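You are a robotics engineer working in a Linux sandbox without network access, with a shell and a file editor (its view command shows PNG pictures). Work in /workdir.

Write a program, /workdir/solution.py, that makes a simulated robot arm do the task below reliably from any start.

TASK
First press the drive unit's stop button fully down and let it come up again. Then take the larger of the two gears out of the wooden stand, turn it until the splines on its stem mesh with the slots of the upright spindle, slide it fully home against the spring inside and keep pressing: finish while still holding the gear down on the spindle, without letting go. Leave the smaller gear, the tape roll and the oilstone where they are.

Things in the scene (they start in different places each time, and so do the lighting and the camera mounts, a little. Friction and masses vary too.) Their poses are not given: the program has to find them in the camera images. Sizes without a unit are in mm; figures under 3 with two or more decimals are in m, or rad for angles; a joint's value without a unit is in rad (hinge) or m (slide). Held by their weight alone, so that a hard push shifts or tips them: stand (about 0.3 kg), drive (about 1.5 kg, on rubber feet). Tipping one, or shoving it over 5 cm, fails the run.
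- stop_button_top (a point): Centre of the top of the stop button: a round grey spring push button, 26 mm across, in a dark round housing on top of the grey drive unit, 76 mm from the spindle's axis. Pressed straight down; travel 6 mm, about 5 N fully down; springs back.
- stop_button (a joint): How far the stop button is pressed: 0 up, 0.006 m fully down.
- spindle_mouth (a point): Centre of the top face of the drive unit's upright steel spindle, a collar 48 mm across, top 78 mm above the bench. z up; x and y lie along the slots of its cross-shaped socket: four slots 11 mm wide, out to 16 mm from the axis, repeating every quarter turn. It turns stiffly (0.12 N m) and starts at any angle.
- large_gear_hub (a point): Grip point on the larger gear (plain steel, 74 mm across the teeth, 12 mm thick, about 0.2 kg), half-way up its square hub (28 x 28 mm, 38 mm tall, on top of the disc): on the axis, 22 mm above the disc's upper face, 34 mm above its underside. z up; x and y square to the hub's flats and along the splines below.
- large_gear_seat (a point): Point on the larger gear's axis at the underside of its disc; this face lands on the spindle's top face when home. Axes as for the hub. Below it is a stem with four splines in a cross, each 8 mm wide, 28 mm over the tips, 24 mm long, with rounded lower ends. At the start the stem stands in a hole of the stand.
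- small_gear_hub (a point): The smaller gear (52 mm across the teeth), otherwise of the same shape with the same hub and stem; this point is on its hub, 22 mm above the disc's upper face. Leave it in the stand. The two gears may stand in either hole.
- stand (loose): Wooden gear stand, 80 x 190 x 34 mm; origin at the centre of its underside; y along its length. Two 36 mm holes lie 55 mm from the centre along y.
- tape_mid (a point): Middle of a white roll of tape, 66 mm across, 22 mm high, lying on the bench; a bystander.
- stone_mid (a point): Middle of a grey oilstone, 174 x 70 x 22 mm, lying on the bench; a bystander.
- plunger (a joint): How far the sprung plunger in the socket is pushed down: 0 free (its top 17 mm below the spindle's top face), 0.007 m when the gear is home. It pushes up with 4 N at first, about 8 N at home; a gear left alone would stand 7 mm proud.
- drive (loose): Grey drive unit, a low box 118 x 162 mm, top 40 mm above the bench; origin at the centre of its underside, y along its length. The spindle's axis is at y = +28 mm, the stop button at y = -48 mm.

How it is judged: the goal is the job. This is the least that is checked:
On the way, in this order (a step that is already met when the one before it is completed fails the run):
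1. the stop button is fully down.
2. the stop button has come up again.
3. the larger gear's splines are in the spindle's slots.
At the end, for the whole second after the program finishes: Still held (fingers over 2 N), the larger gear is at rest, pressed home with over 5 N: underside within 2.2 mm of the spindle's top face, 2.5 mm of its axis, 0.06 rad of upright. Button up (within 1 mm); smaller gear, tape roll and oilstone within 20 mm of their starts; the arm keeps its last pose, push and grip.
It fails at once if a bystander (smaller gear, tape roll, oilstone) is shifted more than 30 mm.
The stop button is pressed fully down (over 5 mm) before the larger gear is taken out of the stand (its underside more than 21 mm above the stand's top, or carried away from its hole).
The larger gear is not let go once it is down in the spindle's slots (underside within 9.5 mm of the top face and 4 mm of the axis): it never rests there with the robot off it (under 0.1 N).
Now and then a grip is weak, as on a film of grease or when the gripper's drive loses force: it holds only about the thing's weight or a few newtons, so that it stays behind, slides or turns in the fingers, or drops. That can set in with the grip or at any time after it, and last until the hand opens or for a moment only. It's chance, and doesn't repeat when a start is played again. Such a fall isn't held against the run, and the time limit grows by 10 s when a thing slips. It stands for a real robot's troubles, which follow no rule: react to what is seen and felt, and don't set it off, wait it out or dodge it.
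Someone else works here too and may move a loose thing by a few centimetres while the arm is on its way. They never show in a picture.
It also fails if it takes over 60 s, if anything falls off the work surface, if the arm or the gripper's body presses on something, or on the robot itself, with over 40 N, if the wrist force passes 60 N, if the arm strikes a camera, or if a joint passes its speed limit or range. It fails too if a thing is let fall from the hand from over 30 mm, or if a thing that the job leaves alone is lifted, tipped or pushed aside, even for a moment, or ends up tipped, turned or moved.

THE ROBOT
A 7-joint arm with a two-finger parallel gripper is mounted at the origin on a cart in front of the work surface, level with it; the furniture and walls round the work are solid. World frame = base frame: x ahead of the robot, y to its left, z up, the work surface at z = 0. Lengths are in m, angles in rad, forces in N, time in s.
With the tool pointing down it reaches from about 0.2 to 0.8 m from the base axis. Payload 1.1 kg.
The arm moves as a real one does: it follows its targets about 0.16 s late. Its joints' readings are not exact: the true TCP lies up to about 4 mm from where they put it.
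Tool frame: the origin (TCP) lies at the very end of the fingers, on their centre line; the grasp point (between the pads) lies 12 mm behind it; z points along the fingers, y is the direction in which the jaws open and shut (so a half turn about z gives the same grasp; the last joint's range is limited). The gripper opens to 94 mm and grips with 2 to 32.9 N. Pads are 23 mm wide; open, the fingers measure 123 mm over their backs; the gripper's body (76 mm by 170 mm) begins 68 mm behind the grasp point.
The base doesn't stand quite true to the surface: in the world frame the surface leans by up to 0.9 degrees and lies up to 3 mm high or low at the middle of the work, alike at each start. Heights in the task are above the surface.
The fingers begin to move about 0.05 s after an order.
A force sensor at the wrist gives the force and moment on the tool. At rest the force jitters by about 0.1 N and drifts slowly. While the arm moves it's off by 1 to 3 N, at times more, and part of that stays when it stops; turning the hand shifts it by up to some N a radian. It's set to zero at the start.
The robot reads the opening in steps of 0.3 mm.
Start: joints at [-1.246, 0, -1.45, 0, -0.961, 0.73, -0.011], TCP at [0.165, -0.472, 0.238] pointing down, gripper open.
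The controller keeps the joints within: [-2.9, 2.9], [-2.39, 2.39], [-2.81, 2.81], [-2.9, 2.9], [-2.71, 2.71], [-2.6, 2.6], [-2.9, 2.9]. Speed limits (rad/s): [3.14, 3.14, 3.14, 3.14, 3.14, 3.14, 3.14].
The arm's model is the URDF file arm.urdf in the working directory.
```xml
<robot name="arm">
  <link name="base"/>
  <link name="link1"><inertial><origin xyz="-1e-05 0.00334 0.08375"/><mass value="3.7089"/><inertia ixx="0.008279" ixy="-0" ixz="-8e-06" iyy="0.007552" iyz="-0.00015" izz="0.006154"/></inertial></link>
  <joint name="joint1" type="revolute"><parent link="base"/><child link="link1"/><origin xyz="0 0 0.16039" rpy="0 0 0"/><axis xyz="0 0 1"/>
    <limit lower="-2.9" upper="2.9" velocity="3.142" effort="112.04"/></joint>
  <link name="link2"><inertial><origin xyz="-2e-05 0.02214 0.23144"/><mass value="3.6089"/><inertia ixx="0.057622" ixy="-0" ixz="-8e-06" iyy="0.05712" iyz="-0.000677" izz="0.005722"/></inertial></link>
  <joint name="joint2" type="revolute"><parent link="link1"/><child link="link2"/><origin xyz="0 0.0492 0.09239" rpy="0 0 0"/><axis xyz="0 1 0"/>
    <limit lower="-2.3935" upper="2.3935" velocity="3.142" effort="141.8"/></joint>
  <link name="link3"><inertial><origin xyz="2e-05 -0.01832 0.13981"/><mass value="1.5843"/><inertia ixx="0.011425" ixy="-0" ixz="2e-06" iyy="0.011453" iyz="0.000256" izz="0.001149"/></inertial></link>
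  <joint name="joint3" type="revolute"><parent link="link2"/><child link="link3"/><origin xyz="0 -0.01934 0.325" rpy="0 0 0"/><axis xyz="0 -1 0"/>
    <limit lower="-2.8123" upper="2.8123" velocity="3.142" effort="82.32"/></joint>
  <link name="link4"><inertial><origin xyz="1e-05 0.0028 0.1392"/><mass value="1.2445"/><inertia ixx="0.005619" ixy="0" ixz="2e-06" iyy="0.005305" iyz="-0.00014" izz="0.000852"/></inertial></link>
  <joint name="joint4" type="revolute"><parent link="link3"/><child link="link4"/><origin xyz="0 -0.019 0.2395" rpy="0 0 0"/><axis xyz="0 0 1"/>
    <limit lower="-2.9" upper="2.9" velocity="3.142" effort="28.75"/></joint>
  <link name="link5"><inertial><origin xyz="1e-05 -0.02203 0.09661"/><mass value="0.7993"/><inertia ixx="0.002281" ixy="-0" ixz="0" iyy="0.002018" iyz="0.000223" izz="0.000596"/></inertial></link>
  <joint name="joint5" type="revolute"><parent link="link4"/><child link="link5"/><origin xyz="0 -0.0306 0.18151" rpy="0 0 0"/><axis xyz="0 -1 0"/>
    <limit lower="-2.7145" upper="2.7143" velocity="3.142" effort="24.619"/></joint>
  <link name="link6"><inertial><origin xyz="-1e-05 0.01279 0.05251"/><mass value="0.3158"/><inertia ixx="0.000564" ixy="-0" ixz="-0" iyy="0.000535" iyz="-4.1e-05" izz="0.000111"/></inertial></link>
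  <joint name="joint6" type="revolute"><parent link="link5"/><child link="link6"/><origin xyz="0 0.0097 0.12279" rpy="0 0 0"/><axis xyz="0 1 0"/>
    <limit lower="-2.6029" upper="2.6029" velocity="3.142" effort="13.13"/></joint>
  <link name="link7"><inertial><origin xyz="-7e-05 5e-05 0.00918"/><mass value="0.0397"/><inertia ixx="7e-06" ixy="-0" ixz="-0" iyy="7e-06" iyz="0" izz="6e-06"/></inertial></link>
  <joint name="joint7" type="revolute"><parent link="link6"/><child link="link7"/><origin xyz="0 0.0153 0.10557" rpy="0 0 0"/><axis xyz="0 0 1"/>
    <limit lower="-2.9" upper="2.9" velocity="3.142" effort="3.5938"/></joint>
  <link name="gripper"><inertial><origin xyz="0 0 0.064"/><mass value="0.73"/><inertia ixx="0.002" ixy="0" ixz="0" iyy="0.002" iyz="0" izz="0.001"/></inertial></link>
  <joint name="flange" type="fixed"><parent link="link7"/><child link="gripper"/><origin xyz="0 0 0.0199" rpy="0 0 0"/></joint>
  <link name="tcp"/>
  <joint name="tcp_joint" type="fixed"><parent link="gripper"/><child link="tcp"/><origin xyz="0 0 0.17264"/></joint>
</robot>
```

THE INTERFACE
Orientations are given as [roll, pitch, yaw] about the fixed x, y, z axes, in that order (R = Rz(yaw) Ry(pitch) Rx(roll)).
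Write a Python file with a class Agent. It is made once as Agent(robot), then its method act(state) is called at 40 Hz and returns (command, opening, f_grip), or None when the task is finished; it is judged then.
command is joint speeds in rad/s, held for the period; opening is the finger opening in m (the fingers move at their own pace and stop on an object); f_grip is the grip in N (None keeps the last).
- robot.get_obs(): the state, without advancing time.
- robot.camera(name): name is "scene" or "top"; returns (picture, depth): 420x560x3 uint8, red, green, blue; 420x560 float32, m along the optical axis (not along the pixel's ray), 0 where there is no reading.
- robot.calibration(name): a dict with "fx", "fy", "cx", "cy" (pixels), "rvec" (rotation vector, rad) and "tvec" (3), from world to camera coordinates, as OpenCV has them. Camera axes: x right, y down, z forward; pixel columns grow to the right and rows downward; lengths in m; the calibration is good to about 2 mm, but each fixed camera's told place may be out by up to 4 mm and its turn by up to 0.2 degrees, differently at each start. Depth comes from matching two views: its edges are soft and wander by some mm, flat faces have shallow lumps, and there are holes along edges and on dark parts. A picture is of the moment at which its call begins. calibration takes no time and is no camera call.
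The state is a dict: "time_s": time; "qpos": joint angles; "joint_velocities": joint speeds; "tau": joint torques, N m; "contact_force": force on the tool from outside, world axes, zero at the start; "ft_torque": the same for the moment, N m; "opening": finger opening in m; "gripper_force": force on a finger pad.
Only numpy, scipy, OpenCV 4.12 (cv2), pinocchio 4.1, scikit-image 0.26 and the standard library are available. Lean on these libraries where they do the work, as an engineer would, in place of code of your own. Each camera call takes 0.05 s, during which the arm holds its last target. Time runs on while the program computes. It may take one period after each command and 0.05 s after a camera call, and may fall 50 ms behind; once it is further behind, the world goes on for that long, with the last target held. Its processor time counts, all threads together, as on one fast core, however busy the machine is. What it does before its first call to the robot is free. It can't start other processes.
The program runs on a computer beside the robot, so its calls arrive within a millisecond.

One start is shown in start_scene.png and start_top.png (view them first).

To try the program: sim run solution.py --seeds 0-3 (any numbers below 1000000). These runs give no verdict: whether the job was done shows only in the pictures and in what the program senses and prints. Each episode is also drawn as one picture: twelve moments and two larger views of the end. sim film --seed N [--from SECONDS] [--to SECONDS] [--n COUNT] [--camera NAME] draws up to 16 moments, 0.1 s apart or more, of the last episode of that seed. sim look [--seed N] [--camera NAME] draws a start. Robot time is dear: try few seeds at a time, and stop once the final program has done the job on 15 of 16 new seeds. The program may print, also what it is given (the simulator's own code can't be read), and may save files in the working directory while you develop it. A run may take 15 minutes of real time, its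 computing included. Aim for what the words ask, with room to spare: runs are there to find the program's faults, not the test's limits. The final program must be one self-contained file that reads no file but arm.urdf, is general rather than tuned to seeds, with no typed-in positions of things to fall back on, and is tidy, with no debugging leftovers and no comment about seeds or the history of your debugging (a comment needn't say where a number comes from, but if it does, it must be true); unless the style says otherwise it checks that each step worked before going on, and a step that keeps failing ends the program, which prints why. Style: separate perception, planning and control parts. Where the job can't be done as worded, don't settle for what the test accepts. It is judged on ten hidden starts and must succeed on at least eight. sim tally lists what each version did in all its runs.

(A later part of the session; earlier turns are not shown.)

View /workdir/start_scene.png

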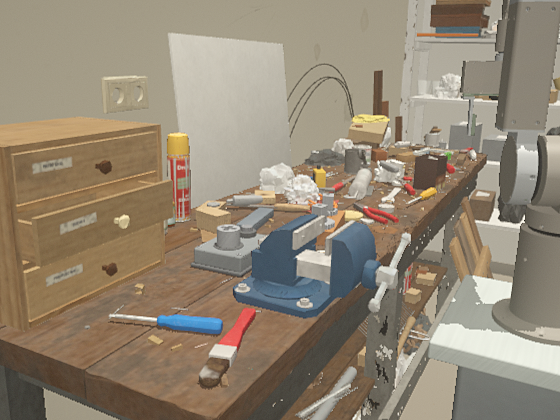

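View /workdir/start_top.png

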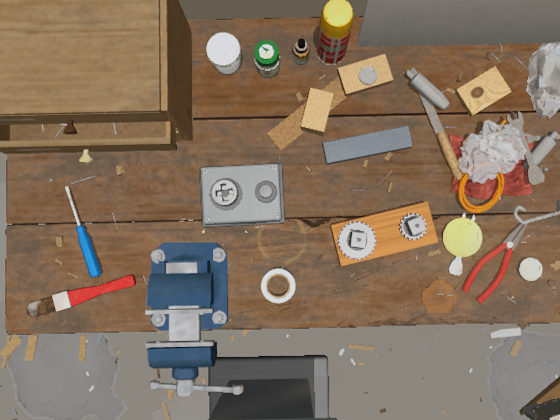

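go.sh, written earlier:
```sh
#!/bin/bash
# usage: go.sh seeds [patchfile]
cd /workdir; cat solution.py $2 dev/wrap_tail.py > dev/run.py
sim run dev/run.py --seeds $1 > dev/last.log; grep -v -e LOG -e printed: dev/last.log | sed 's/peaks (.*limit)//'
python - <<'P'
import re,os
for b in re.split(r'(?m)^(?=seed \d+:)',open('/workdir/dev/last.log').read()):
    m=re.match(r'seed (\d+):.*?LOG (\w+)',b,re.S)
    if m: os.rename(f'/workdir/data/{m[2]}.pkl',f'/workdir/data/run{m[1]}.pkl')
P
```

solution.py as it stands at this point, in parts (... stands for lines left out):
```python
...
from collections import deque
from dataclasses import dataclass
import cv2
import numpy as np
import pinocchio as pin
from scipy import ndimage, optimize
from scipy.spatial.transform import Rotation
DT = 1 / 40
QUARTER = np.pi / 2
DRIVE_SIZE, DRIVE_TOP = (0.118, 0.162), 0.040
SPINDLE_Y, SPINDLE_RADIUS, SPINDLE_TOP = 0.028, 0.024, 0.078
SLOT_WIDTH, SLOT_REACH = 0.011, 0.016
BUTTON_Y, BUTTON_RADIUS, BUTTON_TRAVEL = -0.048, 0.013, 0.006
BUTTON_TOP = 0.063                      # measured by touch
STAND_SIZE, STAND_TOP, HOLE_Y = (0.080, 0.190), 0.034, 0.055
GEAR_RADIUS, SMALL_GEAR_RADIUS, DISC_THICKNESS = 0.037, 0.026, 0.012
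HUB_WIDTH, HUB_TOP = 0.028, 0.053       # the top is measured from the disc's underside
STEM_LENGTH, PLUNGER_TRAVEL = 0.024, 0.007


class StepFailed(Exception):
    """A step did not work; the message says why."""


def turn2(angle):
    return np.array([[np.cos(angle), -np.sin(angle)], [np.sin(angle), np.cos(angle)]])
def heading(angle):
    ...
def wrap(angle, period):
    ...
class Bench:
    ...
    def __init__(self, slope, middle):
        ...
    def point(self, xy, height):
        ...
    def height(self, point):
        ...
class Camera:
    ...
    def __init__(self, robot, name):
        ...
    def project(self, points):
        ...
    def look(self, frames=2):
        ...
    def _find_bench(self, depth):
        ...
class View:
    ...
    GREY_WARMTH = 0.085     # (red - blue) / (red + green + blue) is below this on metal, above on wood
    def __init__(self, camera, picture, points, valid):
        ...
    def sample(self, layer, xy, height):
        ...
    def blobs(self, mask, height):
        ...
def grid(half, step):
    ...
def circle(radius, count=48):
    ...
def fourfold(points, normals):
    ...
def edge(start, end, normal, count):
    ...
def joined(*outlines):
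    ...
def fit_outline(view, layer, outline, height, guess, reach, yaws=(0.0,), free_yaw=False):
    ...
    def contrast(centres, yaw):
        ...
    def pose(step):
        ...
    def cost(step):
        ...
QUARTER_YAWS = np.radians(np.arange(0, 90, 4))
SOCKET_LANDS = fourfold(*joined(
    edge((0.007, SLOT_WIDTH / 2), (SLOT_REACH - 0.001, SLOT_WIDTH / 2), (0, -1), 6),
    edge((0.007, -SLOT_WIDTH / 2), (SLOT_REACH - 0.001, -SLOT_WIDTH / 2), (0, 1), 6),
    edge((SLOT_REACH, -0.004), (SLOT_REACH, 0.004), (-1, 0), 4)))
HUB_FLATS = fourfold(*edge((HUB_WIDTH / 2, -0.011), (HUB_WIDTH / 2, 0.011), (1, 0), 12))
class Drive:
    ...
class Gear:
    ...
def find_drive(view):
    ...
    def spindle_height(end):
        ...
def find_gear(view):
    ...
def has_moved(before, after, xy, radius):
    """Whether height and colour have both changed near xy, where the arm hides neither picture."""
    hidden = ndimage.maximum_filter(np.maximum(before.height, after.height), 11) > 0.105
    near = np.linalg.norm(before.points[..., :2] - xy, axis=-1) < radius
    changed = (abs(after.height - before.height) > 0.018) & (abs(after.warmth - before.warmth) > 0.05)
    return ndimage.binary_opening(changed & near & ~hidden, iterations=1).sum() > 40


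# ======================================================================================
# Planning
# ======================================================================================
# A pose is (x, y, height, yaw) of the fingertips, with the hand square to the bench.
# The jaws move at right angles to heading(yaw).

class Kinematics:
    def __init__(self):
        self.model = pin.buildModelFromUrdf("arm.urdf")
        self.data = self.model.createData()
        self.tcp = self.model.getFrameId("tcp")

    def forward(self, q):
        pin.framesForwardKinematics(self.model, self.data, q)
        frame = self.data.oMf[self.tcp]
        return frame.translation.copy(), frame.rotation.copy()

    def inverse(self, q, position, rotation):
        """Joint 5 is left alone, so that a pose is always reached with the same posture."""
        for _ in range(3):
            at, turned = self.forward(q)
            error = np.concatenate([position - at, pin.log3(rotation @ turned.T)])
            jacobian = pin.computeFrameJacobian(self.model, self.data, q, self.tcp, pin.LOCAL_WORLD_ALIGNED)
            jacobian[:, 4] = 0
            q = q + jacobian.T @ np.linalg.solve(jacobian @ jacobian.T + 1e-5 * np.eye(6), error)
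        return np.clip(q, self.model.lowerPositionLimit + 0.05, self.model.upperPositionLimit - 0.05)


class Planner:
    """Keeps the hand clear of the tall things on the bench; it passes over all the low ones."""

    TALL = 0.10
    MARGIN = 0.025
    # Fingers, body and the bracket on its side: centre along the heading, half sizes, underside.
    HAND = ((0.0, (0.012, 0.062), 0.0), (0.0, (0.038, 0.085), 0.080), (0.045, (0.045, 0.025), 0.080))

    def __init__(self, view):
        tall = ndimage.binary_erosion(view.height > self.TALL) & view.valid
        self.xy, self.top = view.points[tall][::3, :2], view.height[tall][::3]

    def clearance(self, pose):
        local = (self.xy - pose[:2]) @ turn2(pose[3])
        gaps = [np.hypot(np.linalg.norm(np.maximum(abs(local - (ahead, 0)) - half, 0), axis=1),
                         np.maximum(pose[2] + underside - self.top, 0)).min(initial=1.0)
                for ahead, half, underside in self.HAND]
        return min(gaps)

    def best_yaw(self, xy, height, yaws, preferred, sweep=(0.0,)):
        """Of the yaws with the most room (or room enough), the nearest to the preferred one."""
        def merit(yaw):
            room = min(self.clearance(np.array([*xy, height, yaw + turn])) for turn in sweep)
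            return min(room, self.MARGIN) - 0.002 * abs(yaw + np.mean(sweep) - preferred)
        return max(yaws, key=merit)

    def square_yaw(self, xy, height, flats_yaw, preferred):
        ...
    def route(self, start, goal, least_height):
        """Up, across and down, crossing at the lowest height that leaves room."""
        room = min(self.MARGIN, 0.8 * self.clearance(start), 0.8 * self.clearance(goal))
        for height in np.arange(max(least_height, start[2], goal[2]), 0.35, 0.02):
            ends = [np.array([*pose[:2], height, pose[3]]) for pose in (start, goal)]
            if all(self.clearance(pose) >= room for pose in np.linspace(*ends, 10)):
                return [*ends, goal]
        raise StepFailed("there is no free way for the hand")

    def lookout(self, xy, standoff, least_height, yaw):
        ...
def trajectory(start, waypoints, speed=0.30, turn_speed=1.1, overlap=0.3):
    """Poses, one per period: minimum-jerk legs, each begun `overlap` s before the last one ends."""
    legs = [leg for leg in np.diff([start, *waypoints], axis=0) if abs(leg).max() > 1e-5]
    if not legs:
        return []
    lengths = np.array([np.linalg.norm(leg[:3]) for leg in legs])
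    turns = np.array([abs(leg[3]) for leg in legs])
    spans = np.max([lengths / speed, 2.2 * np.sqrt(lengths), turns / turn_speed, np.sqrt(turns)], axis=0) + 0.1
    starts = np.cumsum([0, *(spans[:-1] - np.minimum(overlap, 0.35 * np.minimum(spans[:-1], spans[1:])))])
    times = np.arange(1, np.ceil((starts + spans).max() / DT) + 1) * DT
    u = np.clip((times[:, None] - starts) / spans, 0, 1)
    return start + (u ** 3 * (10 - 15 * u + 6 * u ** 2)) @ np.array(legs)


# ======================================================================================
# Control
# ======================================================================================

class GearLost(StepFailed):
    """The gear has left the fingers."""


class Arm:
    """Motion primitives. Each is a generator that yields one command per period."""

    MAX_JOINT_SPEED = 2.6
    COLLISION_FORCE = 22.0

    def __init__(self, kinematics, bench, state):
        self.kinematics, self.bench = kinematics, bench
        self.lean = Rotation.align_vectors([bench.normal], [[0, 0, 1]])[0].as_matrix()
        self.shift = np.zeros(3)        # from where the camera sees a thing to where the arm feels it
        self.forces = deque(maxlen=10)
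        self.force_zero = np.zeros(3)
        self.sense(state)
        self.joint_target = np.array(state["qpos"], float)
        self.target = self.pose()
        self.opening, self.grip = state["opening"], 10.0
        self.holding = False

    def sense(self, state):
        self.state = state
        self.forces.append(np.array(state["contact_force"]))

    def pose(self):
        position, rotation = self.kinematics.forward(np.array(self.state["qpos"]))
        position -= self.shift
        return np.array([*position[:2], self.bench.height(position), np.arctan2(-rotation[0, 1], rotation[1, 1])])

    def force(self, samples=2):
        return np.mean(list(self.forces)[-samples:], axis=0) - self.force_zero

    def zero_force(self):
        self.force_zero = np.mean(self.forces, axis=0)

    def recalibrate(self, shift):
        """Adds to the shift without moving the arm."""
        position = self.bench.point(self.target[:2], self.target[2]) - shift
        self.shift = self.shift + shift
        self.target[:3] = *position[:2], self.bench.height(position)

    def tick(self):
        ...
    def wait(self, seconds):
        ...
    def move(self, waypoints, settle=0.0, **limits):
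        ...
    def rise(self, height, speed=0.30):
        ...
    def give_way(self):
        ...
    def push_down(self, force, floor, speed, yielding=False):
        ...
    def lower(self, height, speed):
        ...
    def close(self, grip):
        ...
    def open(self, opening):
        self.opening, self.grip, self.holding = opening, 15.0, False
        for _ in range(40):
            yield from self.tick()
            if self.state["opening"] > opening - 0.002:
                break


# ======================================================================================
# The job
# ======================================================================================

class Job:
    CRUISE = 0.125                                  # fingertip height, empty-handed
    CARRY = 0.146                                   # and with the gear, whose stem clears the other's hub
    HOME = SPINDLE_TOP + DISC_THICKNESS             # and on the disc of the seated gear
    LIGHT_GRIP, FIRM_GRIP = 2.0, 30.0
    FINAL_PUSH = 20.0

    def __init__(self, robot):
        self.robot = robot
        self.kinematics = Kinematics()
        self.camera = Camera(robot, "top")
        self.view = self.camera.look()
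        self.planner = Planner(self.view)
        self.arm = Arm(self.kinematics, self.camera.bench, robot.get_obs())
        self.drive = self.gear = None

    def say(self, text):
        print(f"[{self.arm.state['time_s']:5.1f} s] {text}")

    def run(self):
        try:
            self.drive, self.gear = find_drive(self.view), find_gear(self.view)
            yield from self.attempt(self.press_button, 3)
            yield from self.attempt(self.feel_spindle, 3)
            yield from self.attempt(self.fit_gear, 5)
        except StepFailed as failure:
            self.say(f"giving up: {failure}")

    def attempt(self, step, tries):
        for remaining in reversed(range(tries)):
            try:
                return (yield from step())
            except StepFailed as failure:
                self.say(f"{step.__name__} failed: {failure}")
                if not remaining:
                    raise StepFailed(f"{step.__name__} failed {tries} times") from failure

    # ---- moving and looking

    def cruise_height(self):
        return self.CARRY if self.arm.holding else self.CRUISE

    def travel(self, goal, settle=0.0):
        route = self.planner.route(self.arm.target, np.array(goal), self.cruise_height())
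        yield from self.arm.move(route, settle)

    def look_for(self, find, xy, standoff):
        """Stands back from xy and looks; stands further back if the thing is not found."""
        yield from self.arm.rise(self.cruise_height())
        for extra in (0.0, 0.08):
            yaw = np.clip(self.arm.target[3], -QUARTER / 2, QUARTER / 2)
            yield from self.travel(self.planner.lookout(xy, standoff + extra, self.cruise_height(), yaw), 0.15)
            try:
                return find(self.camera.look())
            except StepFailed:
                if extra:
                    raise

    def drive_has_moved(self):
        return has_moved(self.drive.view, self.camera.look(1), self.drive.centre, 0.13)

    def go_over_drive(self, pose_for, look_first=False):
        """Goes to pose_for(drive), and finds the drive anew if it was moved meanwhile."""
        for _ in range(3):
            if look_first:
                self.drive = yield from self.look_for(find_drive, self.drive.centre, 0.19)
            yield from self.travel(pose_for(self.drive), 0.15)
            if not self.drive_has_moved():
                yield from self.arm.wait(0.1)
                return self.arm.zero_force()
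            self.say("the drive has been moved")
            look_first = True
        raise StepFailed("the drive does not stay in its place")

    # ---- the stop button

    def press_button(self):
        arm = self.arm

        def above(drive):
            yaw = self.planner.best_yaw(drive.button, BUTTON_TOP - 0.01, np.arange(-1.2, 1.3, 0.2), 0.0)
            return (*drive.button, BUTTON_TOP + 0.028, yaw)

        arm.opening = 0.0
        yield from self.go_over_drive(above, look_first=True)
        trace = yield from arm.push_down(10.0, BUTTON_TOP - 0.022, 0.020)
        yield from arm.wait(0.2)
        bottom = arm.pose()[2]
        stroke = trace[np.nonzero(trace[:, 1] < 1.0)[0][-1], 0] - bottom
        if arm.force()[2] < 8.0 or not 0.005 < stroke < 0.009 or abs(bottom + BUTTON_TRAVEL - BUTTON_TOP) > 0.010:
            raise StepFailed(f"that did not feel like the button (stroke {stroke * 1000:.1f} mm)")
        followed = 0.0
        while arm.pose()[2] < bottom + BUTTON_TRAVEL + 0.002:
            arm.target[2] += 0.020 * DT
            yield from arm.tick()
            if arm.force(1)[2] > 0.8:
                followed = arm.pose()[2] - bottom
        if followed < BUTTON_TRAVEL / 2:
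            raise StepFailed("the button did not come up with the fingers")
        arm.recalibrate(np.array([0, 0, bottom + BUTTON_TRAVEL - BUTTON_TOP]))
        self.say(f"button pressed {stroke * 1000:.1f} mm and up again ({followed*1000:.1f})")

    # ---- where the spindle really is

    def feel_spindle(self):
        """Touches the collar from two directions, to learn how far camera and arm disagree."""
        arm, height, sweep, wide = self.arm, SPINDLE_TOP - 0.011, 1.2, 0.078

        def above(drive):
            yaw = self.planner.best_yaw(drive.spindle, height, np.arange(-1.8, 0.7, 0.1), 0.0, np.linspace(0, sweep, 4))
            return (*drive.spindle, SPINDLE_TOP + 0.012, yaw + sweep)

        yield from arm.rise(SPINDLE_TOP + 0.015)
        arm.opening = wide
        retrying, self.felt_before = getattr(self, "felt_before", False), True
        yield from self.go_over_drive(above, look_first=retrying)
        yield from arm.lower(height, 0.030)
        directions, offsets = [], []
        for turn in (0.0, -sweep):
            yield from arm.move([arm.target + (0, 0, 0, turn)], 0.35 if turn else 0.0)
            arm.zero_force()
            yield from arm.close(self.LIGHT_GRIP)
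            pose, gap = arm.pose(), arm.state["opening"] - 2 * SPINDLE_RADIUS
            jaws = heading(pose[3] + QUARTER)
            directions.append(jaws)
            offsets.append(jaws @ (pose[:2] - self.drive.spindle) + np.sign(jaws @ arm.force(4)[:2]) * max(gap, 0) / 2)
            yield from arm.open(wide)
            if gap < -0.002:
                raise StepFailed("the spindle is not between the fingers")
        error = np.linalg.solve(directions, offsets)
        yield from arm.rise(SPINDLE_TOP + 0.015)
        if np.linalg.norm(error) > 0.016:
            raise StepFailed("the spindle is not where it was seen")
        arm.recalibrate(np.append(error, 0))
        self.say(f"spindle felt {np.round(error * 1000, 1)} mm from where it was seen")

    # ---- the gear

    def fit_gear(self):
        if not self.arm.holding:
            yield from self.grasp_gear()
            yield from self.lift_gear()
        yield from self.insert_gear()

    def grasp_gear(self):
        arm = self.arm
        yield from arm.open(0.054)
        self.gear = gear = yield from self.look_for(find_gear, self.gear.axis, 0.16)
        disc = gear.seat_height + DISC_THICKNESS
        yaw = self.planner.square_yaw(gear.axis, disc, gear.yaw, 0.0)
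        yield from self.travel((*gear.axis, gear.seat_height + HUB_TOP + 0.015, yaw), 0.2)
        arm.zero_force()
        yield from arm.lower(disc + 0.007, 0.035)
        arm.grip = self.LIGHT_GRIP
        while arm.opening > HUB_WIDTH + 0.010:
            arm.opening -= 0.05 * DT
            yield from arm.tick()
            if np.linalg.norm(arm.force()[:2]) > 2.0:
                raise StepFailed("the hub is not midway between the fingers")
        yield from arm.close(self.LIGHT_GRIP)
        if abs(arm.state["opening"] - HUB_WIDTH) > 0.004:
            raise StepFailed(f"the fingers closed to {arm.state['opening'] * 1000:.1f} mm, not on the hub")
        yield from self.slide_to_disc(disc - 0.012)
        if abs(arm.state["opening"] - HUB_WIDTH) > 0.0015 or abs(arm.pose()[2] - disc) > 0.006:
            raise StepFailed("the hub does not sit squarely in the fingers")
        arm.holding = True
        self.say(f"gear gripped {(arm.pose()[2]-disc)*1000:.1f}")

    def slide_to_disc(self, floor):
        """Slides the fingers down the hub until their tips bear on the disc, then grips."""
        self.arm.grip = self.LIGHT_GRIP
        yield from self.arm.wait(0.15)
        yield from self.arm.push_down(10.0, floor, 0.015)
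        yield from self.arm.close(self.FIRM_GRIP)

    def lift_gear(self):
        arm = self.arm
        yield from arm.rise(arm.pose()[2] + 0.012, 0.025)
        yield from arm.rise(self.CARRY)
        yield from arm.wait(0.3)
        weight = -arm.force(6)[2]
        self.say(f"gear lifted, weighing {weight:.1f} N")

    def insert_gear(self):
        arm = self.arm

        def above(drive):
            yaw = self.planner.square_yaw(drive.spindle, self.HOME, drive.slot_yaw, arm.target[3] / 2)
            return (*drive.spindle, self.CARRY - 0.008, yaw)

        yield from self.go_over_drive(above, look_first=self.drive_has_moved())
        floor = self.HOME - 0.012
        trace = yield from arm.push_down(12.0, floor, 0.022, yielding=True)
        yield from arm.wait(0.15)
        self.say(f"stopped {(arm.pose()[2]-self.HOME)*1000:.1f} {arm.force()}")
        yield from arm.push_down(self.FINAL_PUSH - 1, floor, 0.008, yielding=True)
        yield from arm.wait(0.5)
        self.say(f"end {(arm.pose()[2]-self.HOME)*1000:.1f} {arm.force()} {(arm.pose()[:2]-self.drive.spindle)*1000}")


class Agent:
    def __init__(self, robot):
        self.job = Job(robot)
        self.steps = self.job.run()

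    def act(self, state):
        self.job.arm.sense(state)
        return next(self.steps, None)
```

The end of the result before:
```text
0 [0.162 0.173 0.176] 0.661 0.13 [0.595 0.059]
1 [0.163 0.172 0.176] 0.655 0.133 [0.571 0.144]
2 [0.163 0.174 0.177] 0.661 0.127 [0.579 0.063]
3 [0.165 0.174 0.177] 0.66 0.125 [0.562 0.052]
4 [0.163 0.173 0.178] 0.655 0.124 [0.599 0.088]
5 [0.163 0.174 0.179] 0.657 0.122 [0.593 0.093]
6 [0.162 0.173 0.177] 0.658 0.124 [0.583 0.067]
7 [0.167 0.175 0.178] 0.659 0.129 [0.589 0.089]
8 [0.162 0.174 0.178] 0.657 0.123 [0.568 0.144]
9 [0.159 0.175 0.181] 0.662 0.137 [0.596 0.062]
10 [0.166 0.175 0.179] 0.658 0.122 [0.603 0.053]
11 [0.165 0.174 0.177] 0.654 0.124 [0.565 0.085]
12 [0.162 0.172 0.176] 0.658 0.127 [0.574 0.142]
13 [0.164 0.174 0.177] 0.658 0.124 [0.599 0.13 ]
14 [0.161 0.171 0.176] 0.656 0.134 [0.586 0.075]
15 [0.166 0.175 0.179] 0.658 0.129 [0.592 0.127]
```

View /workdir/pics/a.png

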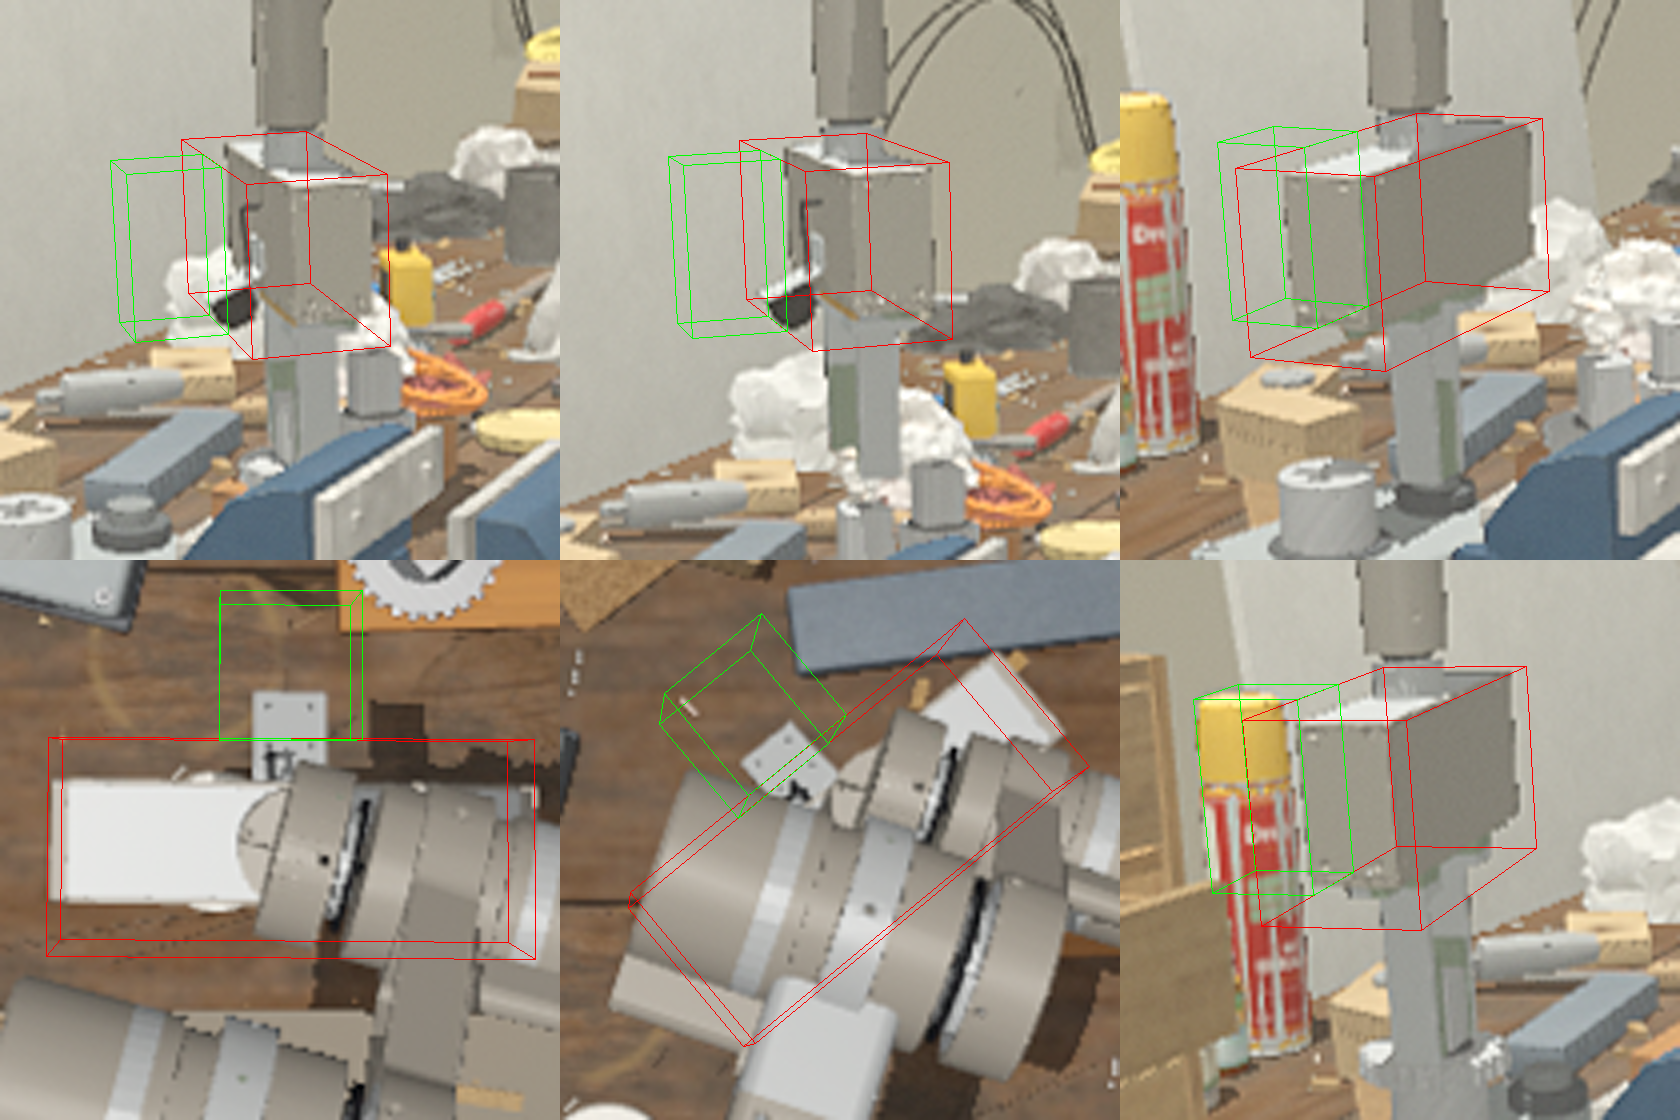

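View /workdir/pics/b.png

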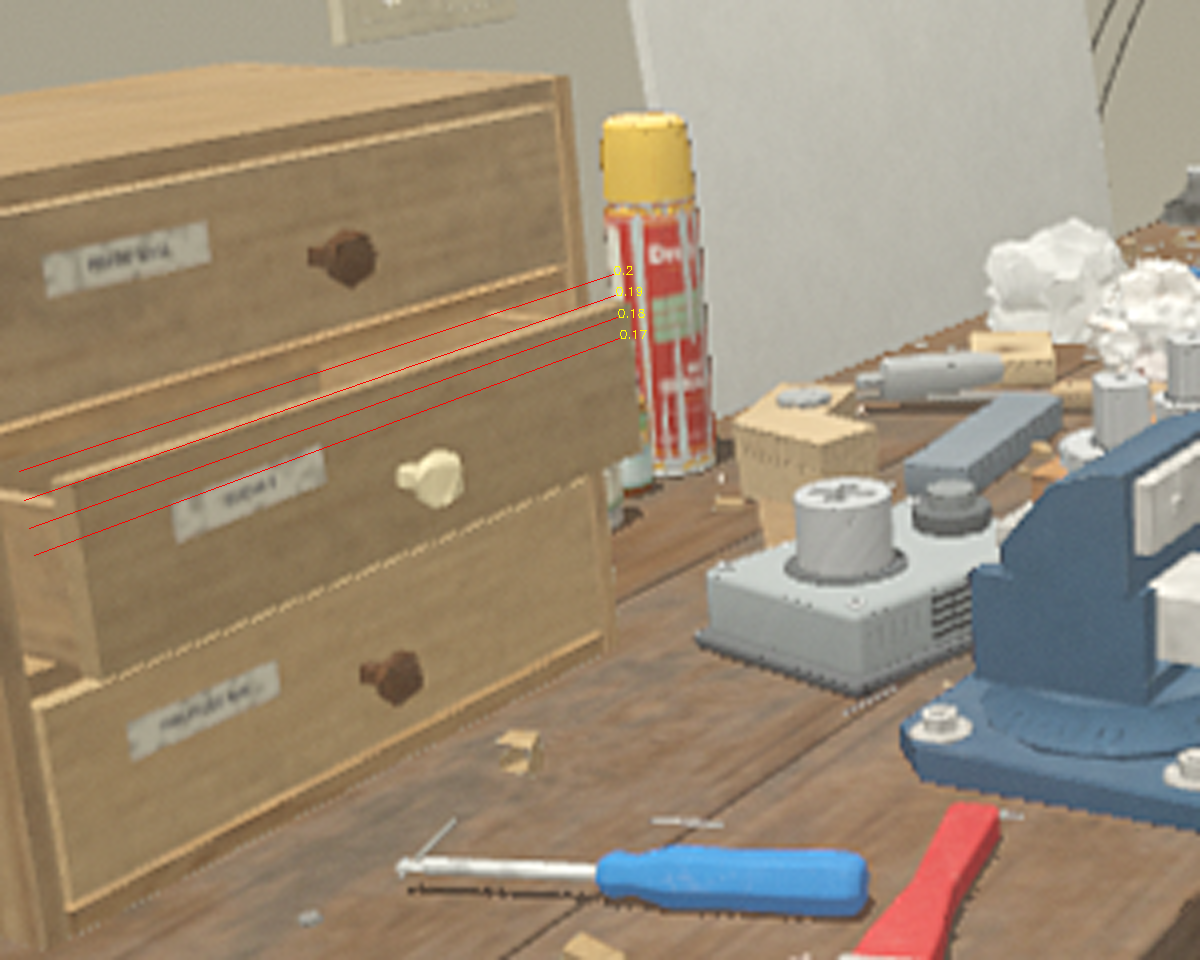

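```bash
cd /workdir; python - <<'E'
s=open('solution.py').read()
def rep(a,b):
    global s
    assert s.count(a)==1,(s.count(a),a); s=s.replace(a,b)
def between(a,b,new):
    global s
    i=s.index(a); j=s.index(b,i); s=s[:i]+new+s[j:]
rep("STEM_LENGTH, PLUNGER_TRAVEL = 0.024, 0.007\n","STEM_LENGTH, PLUNGER_TRAVEL = 0.024, 0.007\nPAD_WIDTH = 0.023\n")
between("    MARGIN = 0.025","    def clearance",'''    MARGIN = 0.020
    WRIST_RANGE = 2.7
    # Fingers, body and the bracket on its side: centre along the heading, half sizes, underside.
    HAND = ((0.0, (0.012, 0.055), 0.0), (0.0, (0.023, 0.085), 0.080), (0.027, (0.027, 0.015), 0.080))

    def __init__(self, view):
        tall = (view.height > self.TALL) & view.valid
        tall &= np.linalg.norm(view.points[..., :2], axis=-1) < 0.95
        self.xy, self.top = view.points[tall][::3, :2], view.height[tall][::3] + 0.004

''')
rep('''        local = (self.xy - pose[:2]) @ turn2(pose[3])
''','''        near = (abs(self.xy - pose[:2]) < 0.12).all(axis=1)
        local, top = (self.xy[near] - pose[:2]) @ turn2(pose[3]), self.top[near]
''')
rep("underside - self.top, 0)","underside - top, 0)")
between("    def best_yaw","    def route",'''    def best_pose(self, xy, height, preferred, yaw=0.0, period=0.15):
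        """Of the yaws a whole number of periods from `yaw`: the one with most room, else the nearest."""
        bearing = np.arctan2(xy[1], xy[0])
        yaws = yaw + period * np.arange(np.ceil((bearing - self.WRIST_RANGE - yaw) / period),
                                        np.floor((bearing + self.WRIST_RANGE - yaw) / period) + 1)
        return max((np.array([*xy, height, yaw]) for yaw in yaws),
                   key=lambda pose: min(self.clearance(pose), self.MARGIN) - 0.003 * abs(pose[3] - preferred))

''')
rep("np.linspace(*ends, 10)","np.linspace(*ends, 16)")
rep("        self.forces = deque(maxlen=10)\n        self.force_zero = np.zeros(3)","        self.wrenches = deque(maxlen=12)\n        self.wrench_zero = np.zeros(6)")
rep('self.forces.append(np.array(state["contact_force"]))','self.wrenches.append(np.concatenate([state["contact_force"], state["ft_torque"]]))')
between("    def force(self","    def recalibrate",'''    def wrench(self, samples):
        return np.mean(list(self.wrenches)[-samples:], axis=0) - self.wrench_zero

    def force(self, samples=2):
        return self.wrench(samples)[:3]

    def side_force(self):
        """The sideways force at the fingertips, from its moment, which is the steadier signal."""
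        moment = self.wrench(1)[3:]
        return np.array([-moment[1], moment[0]]) / self.SENSOR_TO_TIPS

    def zero_force(self):
        self.wrench_zero = np.mean(self.wrenches, axis=0)

''')
rep("    COLLISION_FORCE = 22.0\n","    COLLISION_FORCE = 15.0\n    SENSOR_TO_TIPS = 0.18\n")
rep('''        self.opening, self.grip, self.holding = opening, 15.0, False
        for _ in range(40):
            yield from self.tick()
            if self.state["opening"] > opening - 0.002:
                break
''','''        self.opening, self.holding = opening, False
        for _ in range(40):
            yield from self.tick()
            if abs(self.state["opening"] - opening) < 0.002:
                break

    def touch(self, direction, distance):
        """Sideways until the fingers touch something; returns where, or None if they never did."""
        for _ in range(round(distance / (0.012 * DT))):
            self.target[:2] += 0.012 * DT * direction
            yield from self.tick()
            if self.side_force() @ direction < -0.7:
                contact = self.pose()
                self.target[:2] -= direction * (direction @ (self.target[:2] - contact[:2]) + 0.002)
                return contact

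    def wriggle(self, force, seconds):
        """Presses lightly while turning to and fro on a widening spiral; True once the hand sinks."""
        centre, level = self.target.copy(), self.pose()[2]
        for time in np.arange(0, seconds, DT):
            self.target[:2] = centre[:2] + 0.009 * (time / seconds) ** 0.7 * heading(3.5 * time)
            self.target[3] = centre[3] + 0.20 * min(0.3 + time / 3, 1) * np.sin(5.7 * time)
            self.target[2] += np.clip(0.0015 * (self.force()[2] - force), -0.01, 0.01) * DT
            yield from self.tick()
            pose = self.pose()
            if pose[2] < level - 0.0025:
                self.target[[0, 1, 3]] = pose[[0, 1, 3]]
                return True
        return False
''')
between("class Job:","class Agent:",'''class Job:
    CRUISE = 0.120                                  # fingertip height, empty-handed
    CARRY = 0.146                                   # and on the disc of a gear that clears the other's hub
    HOME = SPINDLE_TOP + DISC_THICKNESS             # and on the disc of the seated gear
    HIGH_GRIP = 0.022                               # fingertips above the disc, where the hand needs the room
    LIGHT_GRIP, FIRM_GRIP = 2.0, 30.0
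    FINAL_PUSH = 20.0

    def __init__(self, robot):
        self.kinematics = Kinematics()
        self.camera = Camera(robot, "top")
        self.first_view = self.camera.look()
        self.planner = Planner(self.first_view)
        self.arm = Arm(self.kinematics, self.camera.bench, robot.get_obs())
        self.drive = self.gear = None
        self.drive_in_doubt = True
        self.grip_height = 0.0          # of the fingertips above the held gear's disc
        self.grip_offset = 0.0          # of the held gear's axis along the hand's heading

    def say(self, text):
        print(f"[{self.arm.state['time_s']:4.1f} s] {text}")

    def run(self):
        try:
            self.drive, self.gear = find_drive(self.first_view), find_gear(self.first_view)
            yield from self.attempt(self.press_button, 3)
            yield from self.attempt(self.feel_spindle, 3)
            yield from self.attempt(self.fit_gear, 5)
        except StepFailed as failure:
            self.say(f"giving up: {failure}")

    def attempt(self, step, tries):
        for remaining in reversed(range(tries)):
            try:
                return (yield from step())
            except StepFailed as failure:
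                self.say(f"{step.__name__} failed: {failure}")
                if not remaining:
                    raise StepFailed(f"{step.__name__} failed {tries} times") from failure

    # ---- moving and looking

    def cruise_height(self):
        return self.CARRY + self.grip_height if self.arm.holding else self.CRUISE

    def travel(self, goal, settle, least_height=None):
        route = self.planner.route(self.arm.target, goal, least_height or self.cruise_height())
        yield from self.arm.move(route, settle)

    def look_for(self, find, xy, standoff, yaw):
        """Stands back from xy and looks; stands further back if the thing is not found."""
        yield from self.arm.rise(self.cruise_height())
        for extra in (0.0, 0.08):
            yield from self.travel(self.planner.lookout(xy, standoff + extra, self.cruise_height(), yaw), 0.15)
            try:
                return find(self.camera.look())
            except StepFailed:
                if extra:
                    raise

    def drive_has_moved(self):
        moved = has_moved(self.drive.view, self.camera.look(1), self.drive.centre, 0.13)
        if moved:
            self.say("the drive has been moved")
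        return moved

    def go_over_drive(self, pose_for, least_height=None):
        """Goes to pose_for(drive). The drive stays in doubt until the caller has felt it there."""
        for _ in range(3):
            if self.drive_in_doubt:
                yaw = pose_for(self.drive)[3]
                self.drive = yield from self.look_for(find_drive, self.drive.centre, 0.19, yaw)
                least_height = None
            self.drive_in_doubt = True
            yield from self.travel(pose_for(self.drive), 0.25, least_height)
            if not self.drive_has_moved():
                yield from self.arm.wait(0.1)
                return self.arm.zero_force()
        raise StepFailed("the drive does not stay in its place")

    # ---- the stop button

    def touch_pose(self, drive):
        return self.planner.best_pose(drive.spindle, SPINDLE_TOP - 0.010, 0.0)

    def press_button(self):
        arm = self.arm

        def above(drive):
            return self.planner.best_pose(drive.button, BUTTON_TOP - 0.01, self.touch_pose(drive)[3]) + (0, 0, 0.032, 0)

        arm.opening = 0.0
        yield from self.go_over_drive(above)
        trace = yield from arm.push_down(9.0, BUTTON_TOP - 0.022, 0.020)
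        yield from arm.wait(0.2)
        bottom = arm.pose()[2]
        stroke = trace[trace[:, 1] < 1.0, 0].min(initial=1.0) - bottom
        if arm.force()[2] < 8.0 or not 0.0052 < stroke < 0.009 or abs(bottom + BUTTON_TRAVEL - BUTTON_TOP) > 0.010:
            raise StepFailed(f"that did not feel like the button (stroke {stroke * 1000:.1f} mm)")
        followed = 0.0
        while arm.pose()[2] < bottom + BUTTON_TRAVEL + 0.002:
            arm.target[2] += 0.020 * DT
            yield from arm.tick()
            if arm.force(1)[2] > 0.8:
                followed = arm.pose()[2] - bottom
        if followed < 0.6 * BUTTON_TRAVEL:
            raise StepFailed("the button did not come up with the fingers")
        arm.recalibrate(np.array([0, 0, bottom + BUTTON_TRAVEL - BUTTON_TOP]))
        self.drive_in_doubt = False
        self.say(f"button pressed {stroke * 1000:.1f} mm and up again")

    # ---- where the spindle really is

    def feel_spindle(self):
        """Touches the collar, then pinches it lightly, to learn how far camera and arm disagree."""
        arm, reach, slack, wide = self.arm, SPINDLE_RADIUS + PAD_WIDTH / 2, 0.013, 0.078

        def beside(drive):
            pose = self.touch_pose(drive)
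            sides = [pose + (*(sign * (reach + slack) * heading(pose[3])), 0, 0) for sign in (-1, 1)]
            return max(sides, key=lambda side: min(self.planner.clearance(side), 0.05)
                       + 0.1 * np.linalg.norm(side[:2] - drive.button)) + (0, 0, 0.020, 0)

        arm.opening = 0.006
        yield from self.go_over_drive(beside, SPINDLE_TOP + 0.014)
        spindle, jaws = self.drive.spindle, heading(arm.target[3] + QUARTER)
        inward = (spindle - arm.target[:2]) / (reach + slack)
        yield from arm.lower(SPINDLE_TOP - 0.010, 0.035)
        arm.zero_force()
        contact = yield from arm.touch(inward, 2 * slack + 0.004)
        if contact is None:
            raise StepFailed("the spindle is not where it was seen")
        error = inward * (inward @ (contact[:2] - spindle) + reach)
        yield from arm.wait(0.2)
        yield from arm.open(wide)
        yield from arm.move([(*(spindle + error), *arm.target[2:])], 0.3)
        if np.linalg.norm(arm.force(4)) > 3.0:
            yield from arm.move([arm.target - (*(inward * slack), 0, 0)])
            raise StepFailed("the hand touches something beside the spindle")
        yield from arm.close(self.LIGHT_GRIP)
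        gap = arm.state["opening"] - 2 * SPINDLE_RADIUS
        error += jaws * (jaws @ (arm.pose()[:2] - spindle) + np.sign(jaws @ arm.side_force()) * max(gap, 0) / 2)
        yield from arm.open(wide)
        if gap < -0.002 or np.linalg.norm(error) > slack + 0.001:
            raise StepFailed("the spindle is not where it was seen")
        arm.recalibrate(np.append(error, 0))
        self.drive_in_doubt = False
        self.say(f"spindle felt {np.round(arm.shift * 1000, 1)} mm from where it was seen")

    # ---- taking the gear

    def fit_gear(self):
        if not self.arm.holding:
            yield from self.grasp_gear()
            yield from self.lift_gear()
        yield from self.insert_gear()

    def seated_pose(self, drive, grip_height, preferred_yaw):
        return self.planner.best_pose(drive.spindle, self.HOME + grip_height, preferred_yaw, drive.slot_yaw, QUARTER)

    def grasp_gear(self):
        arm = self.arm
        yield from arm.open(max(arm.opening, 0.054))
        cramped = self.planner.clearance(self.seated_pose(self.drive, 0.0, 0.0)) < 0.010
        self.grip_height, self.grip_offset = self.HIGH_GRIP if cramped else 0.0, 0.0
        seated_yaw = self.seated_pose(self.drive, self.grip_height, 0.0)[3]

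        def grasp_pose():
            disc = self.gear.seat_height + DISC_THICKNESS
            return self.planner.best_pose(self.gear.axis, disc + self.grip_height, 0.7 * seated_yaw, self.gear.yaw, QUARTER)

        self.gear = yield from self.look_for(find_gear, self.gear.axis, 0.16, grasp_pose()[3])
        grasp = grasp_pose()
        arm.opening = 0.054
        yield from self.travel(np.array([*grasp[:2], self.gear.seat_height + HUB_TOP + 0.014, grasp[3]]), 0.3)
        arm.zero_force()
        yield from arm.lower(grasp[2] + (0.0 if cramped else 0.006), 0.040)
        arm.zero_force()
        arm.grip = self.LIGHT_GRIP
        while arm.opening > HUB_WIDTH + 0.010:
            arm.opening -= 0.05 * DT
            yield from arm.tick()
            if np.linalg.norm(arm.side_force()) > 1.5:
                raise StepFailed("the hub is not midway between the fingers")
        yield from arm.close(self.LIGHT_GRIP)
        if not -0.002 < arm.state["opening"] - HUB_WIDTH < 0.006:
            raise StepFailed(f"the fingers closed to {arm.state['opening'] * 1000:.1f} mm, not on the hub")
        if not cramped:
            yield from arm.push_down(8.0, grasp[2] - 0.012, 0.015)
        yield from arm.close(self.FIRM_GRIP)
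        if abs(arm.state["opening"] - HUB_WIDTH) > 0.0015 or abs(arm.pose()[2] - grasp[2]) > 0.006:
            raise StepFailed("the hub does not sit squarely in the fingers")
        arm.holding = True
        self.say(f"gear gripped {(arm.pose()[2]-grasp[2])*1000:.1f} {cramped} yaw {grasp[3]:.2f} {seated_yaw:.2f} {arm.state['gripper_force']:.0f}")

    def lift_gear(self):
        arm = self.arm
        yield from arm.rise(arm.pose()[2] + 0.012, 0.025)
        yield from arm.rise(self.cruise_height())
        yield from arm.wait(0.4)
        wrench = arm.wrench(8)
        offset = wrench[3:5] @ heading(arm.target[3] + QUARTER) / 2.0
        self.say(f"gear lifted, weighing {-wrench[2]:.1f} N, offset {offset*1000:.1f}")

    # ---- seating the gear

    def insert_gear(self):
        arm = self.arm

        def above(drive):
            pose = self.seated_pose(drive, self.grip_height, arm.target[3])
            return pose + (*(-self.grip_offset * heading(pose[3])), self.CARRY - self.HOME - 0.008, 0)

        self.drive_in_doubt = self.drive_in_doubt or self.drive_has_moved()
        yield from self.go_over_drive(above)
        trace = yield from self.push_gear(11.0, 0.022)
        for attempt in range(4):
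            if self.gear_is_home():
                break
            self.say(f"the gear stops {self.proud() * 1000:.1f} mm short of home")
            if attempt == 0 and not self.grip_height:
                trace = np.vstack([trace, (yield from self.renew_grip())])
                continue
            if not (yield from arm.wriggle(5.0, 5.0)):
                raise StepFailed("the splines do not find the slots")
            trace = np.vstack([trace, (yield from self.push_gear(11.0, 0.018))])
        on_plunger = trace[abs(trace[:, 0] - arm.pose()[2] - PLUNGER_TRAVEL / 2) < 0.002, 1]
        if not self.gear_is_home() or not len(on_plunger) or np.median(on_plunger) < 2.5:
            raise StepFailed("the gear did not go down against the plunger")
        yield from self.hold_home()

    def proud(self):
        return self.arm.pose()[2] - self.HOME - self.grip_height

    def gear_is_home(self):
        return abs(self.proud()) < 0.004 and self.arm.force(4)[2] > 9.5

    def push_gear(self, force, speed):
        trace = yield from self.arm.push_down(force, self.HOME - 0.014, speed, yielding=True)
        yield from self.arm.wait(0.2)
        return trace

    def renew_grip(self):
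        """With the gear resting on the spindle, slides the fingers down the hub on to the disc."""
        self.arm.grip = self.LIGHT_GRIP
        yield from self.arm.wait(0.25)
        trace = yield from self.push_gear(11.0, 0.018)
        yield from self.arm.close(self.FIRM_GRIP)
        return trace

    def hold_home(self):
        arm = self.arm
        for _ in range(4):
            yield from self.push_gear(self.FINAL_PUSH - 2.0, 0.007)
            level = arm.pose()[2]
            yield from arm.wait(0.4)
            steady = abs(arm.pose()[2] - level) < 0.0003 and arm.force(6)[2] > self.FINAL_PUSH - 4.0
            if steady and self.gear_is_home() and arm.state["gripper_force"] > 5.0:
                return self.say(f"gear home and held down with {arm.force(6)[2]:.0f} N  {self.proud()*1000:.1f} {arm.force(6).round(1)} {((arm.pose()[:2]-self.drive.spindle)*1000).round(1)}")
        raise StepFailed("the gear does not stay pressed home")


''')
open('solution.py','w').write(s)
E
dev/go.sh 1,3,4,13 || true
```

```text
seed 1: ran (29.84 s, 0.09 s of it while the program computed)
  : {'wrist_N': 21.93, 'joint_speed': 0.51}
    [ 7.8 s] button pressed 6.2 mm and up again
    [14.1 s] spindle felt [ 4.8 -1.1  0.6] mm from where it was seen
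    [21.0 s] gear gripped 1.6 False yaw 0.53 -0.05 32
    [22.8 s] gear lifted, weighing 1.8 N, offset -1.7
    [28.4 s] gear home and held down with 23 N  1.1 [-6.1 -1.  23. ] [1.5 0.5]
seed 3: ran (28.49 s, 0.09 s of it while the program computed)
  : {'wrist_N': 19.98, 'joint_speed': 0.47}; upsets: ['drive was moved 25 mm at 2.1 s']
    [ 7.5 s] button pressed 6.3 mm and up again
    [13.5 s] spindle felt [2.3 6.2 1. ] mm from where it was seen
    [20.2 s] gear gripped 0.5 False yaw -0.26 -0.58 35
    [22.1 s] gear lifted, weighing 2.1 N, offset -1.0
    [27.1 s] gear home and held down with 18 N  1.7 [-4.9 -0.4 18.2] [ 1.4 -0.1]
seed 4: ran (29.65 s, 0.1 s of it while the program computed)
  : {'wrist_N': 19.67, 'joint_speed': 0.46}
    [ 7.7 s] button pressed 6.2 mm and up again
    [14.0 s] spindle felt [6.5 3.3 1.1] mm from where it was seen
    [20.9 s] gear gripped 0.3 False yaw -0.17 -0.05 35
    [22.8 s] gear lifted, weighing 2.2 N, offset 1.5
    [28.2 s] gear home and held down with 20 N  1.5 [-8.7  0.5 20.1] [-1.6  0.3]
seed 13: ran (29.01 s, 0.08 s of it while the program computed)
  : {'wrist_N': 18.45, 'joint_speed': 0.58}; upsets: ['drive was moved 32 mm at 2.6 s']
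    [ 7.6 s] button pressed 6.3 mm and up again
    [13.5 s] spindle felt [0.4 2.8 1. ] mm from where it was seen
    [20.3 s] gear gripped 0.5 False yaw 0.82 0.81 34
    [22.2 s] gear lifted, weighing 1.4 N, offset -0.3
    [27.6 s] gear home and held down with 19 N  1.4 [-4.5  0.1 18.6] [1.2 0.6]
seed 1 drawn, picture: /workdir/pics/film_27_1.png
seed 3 drawn, picture: /workdir/pics/film_27_3.png
seed 4 drawn, picture: /workdir/pics/film_27_4.png
seed 13 drawn, picture: /workdir/pics/film_27_13.png
4 run
```

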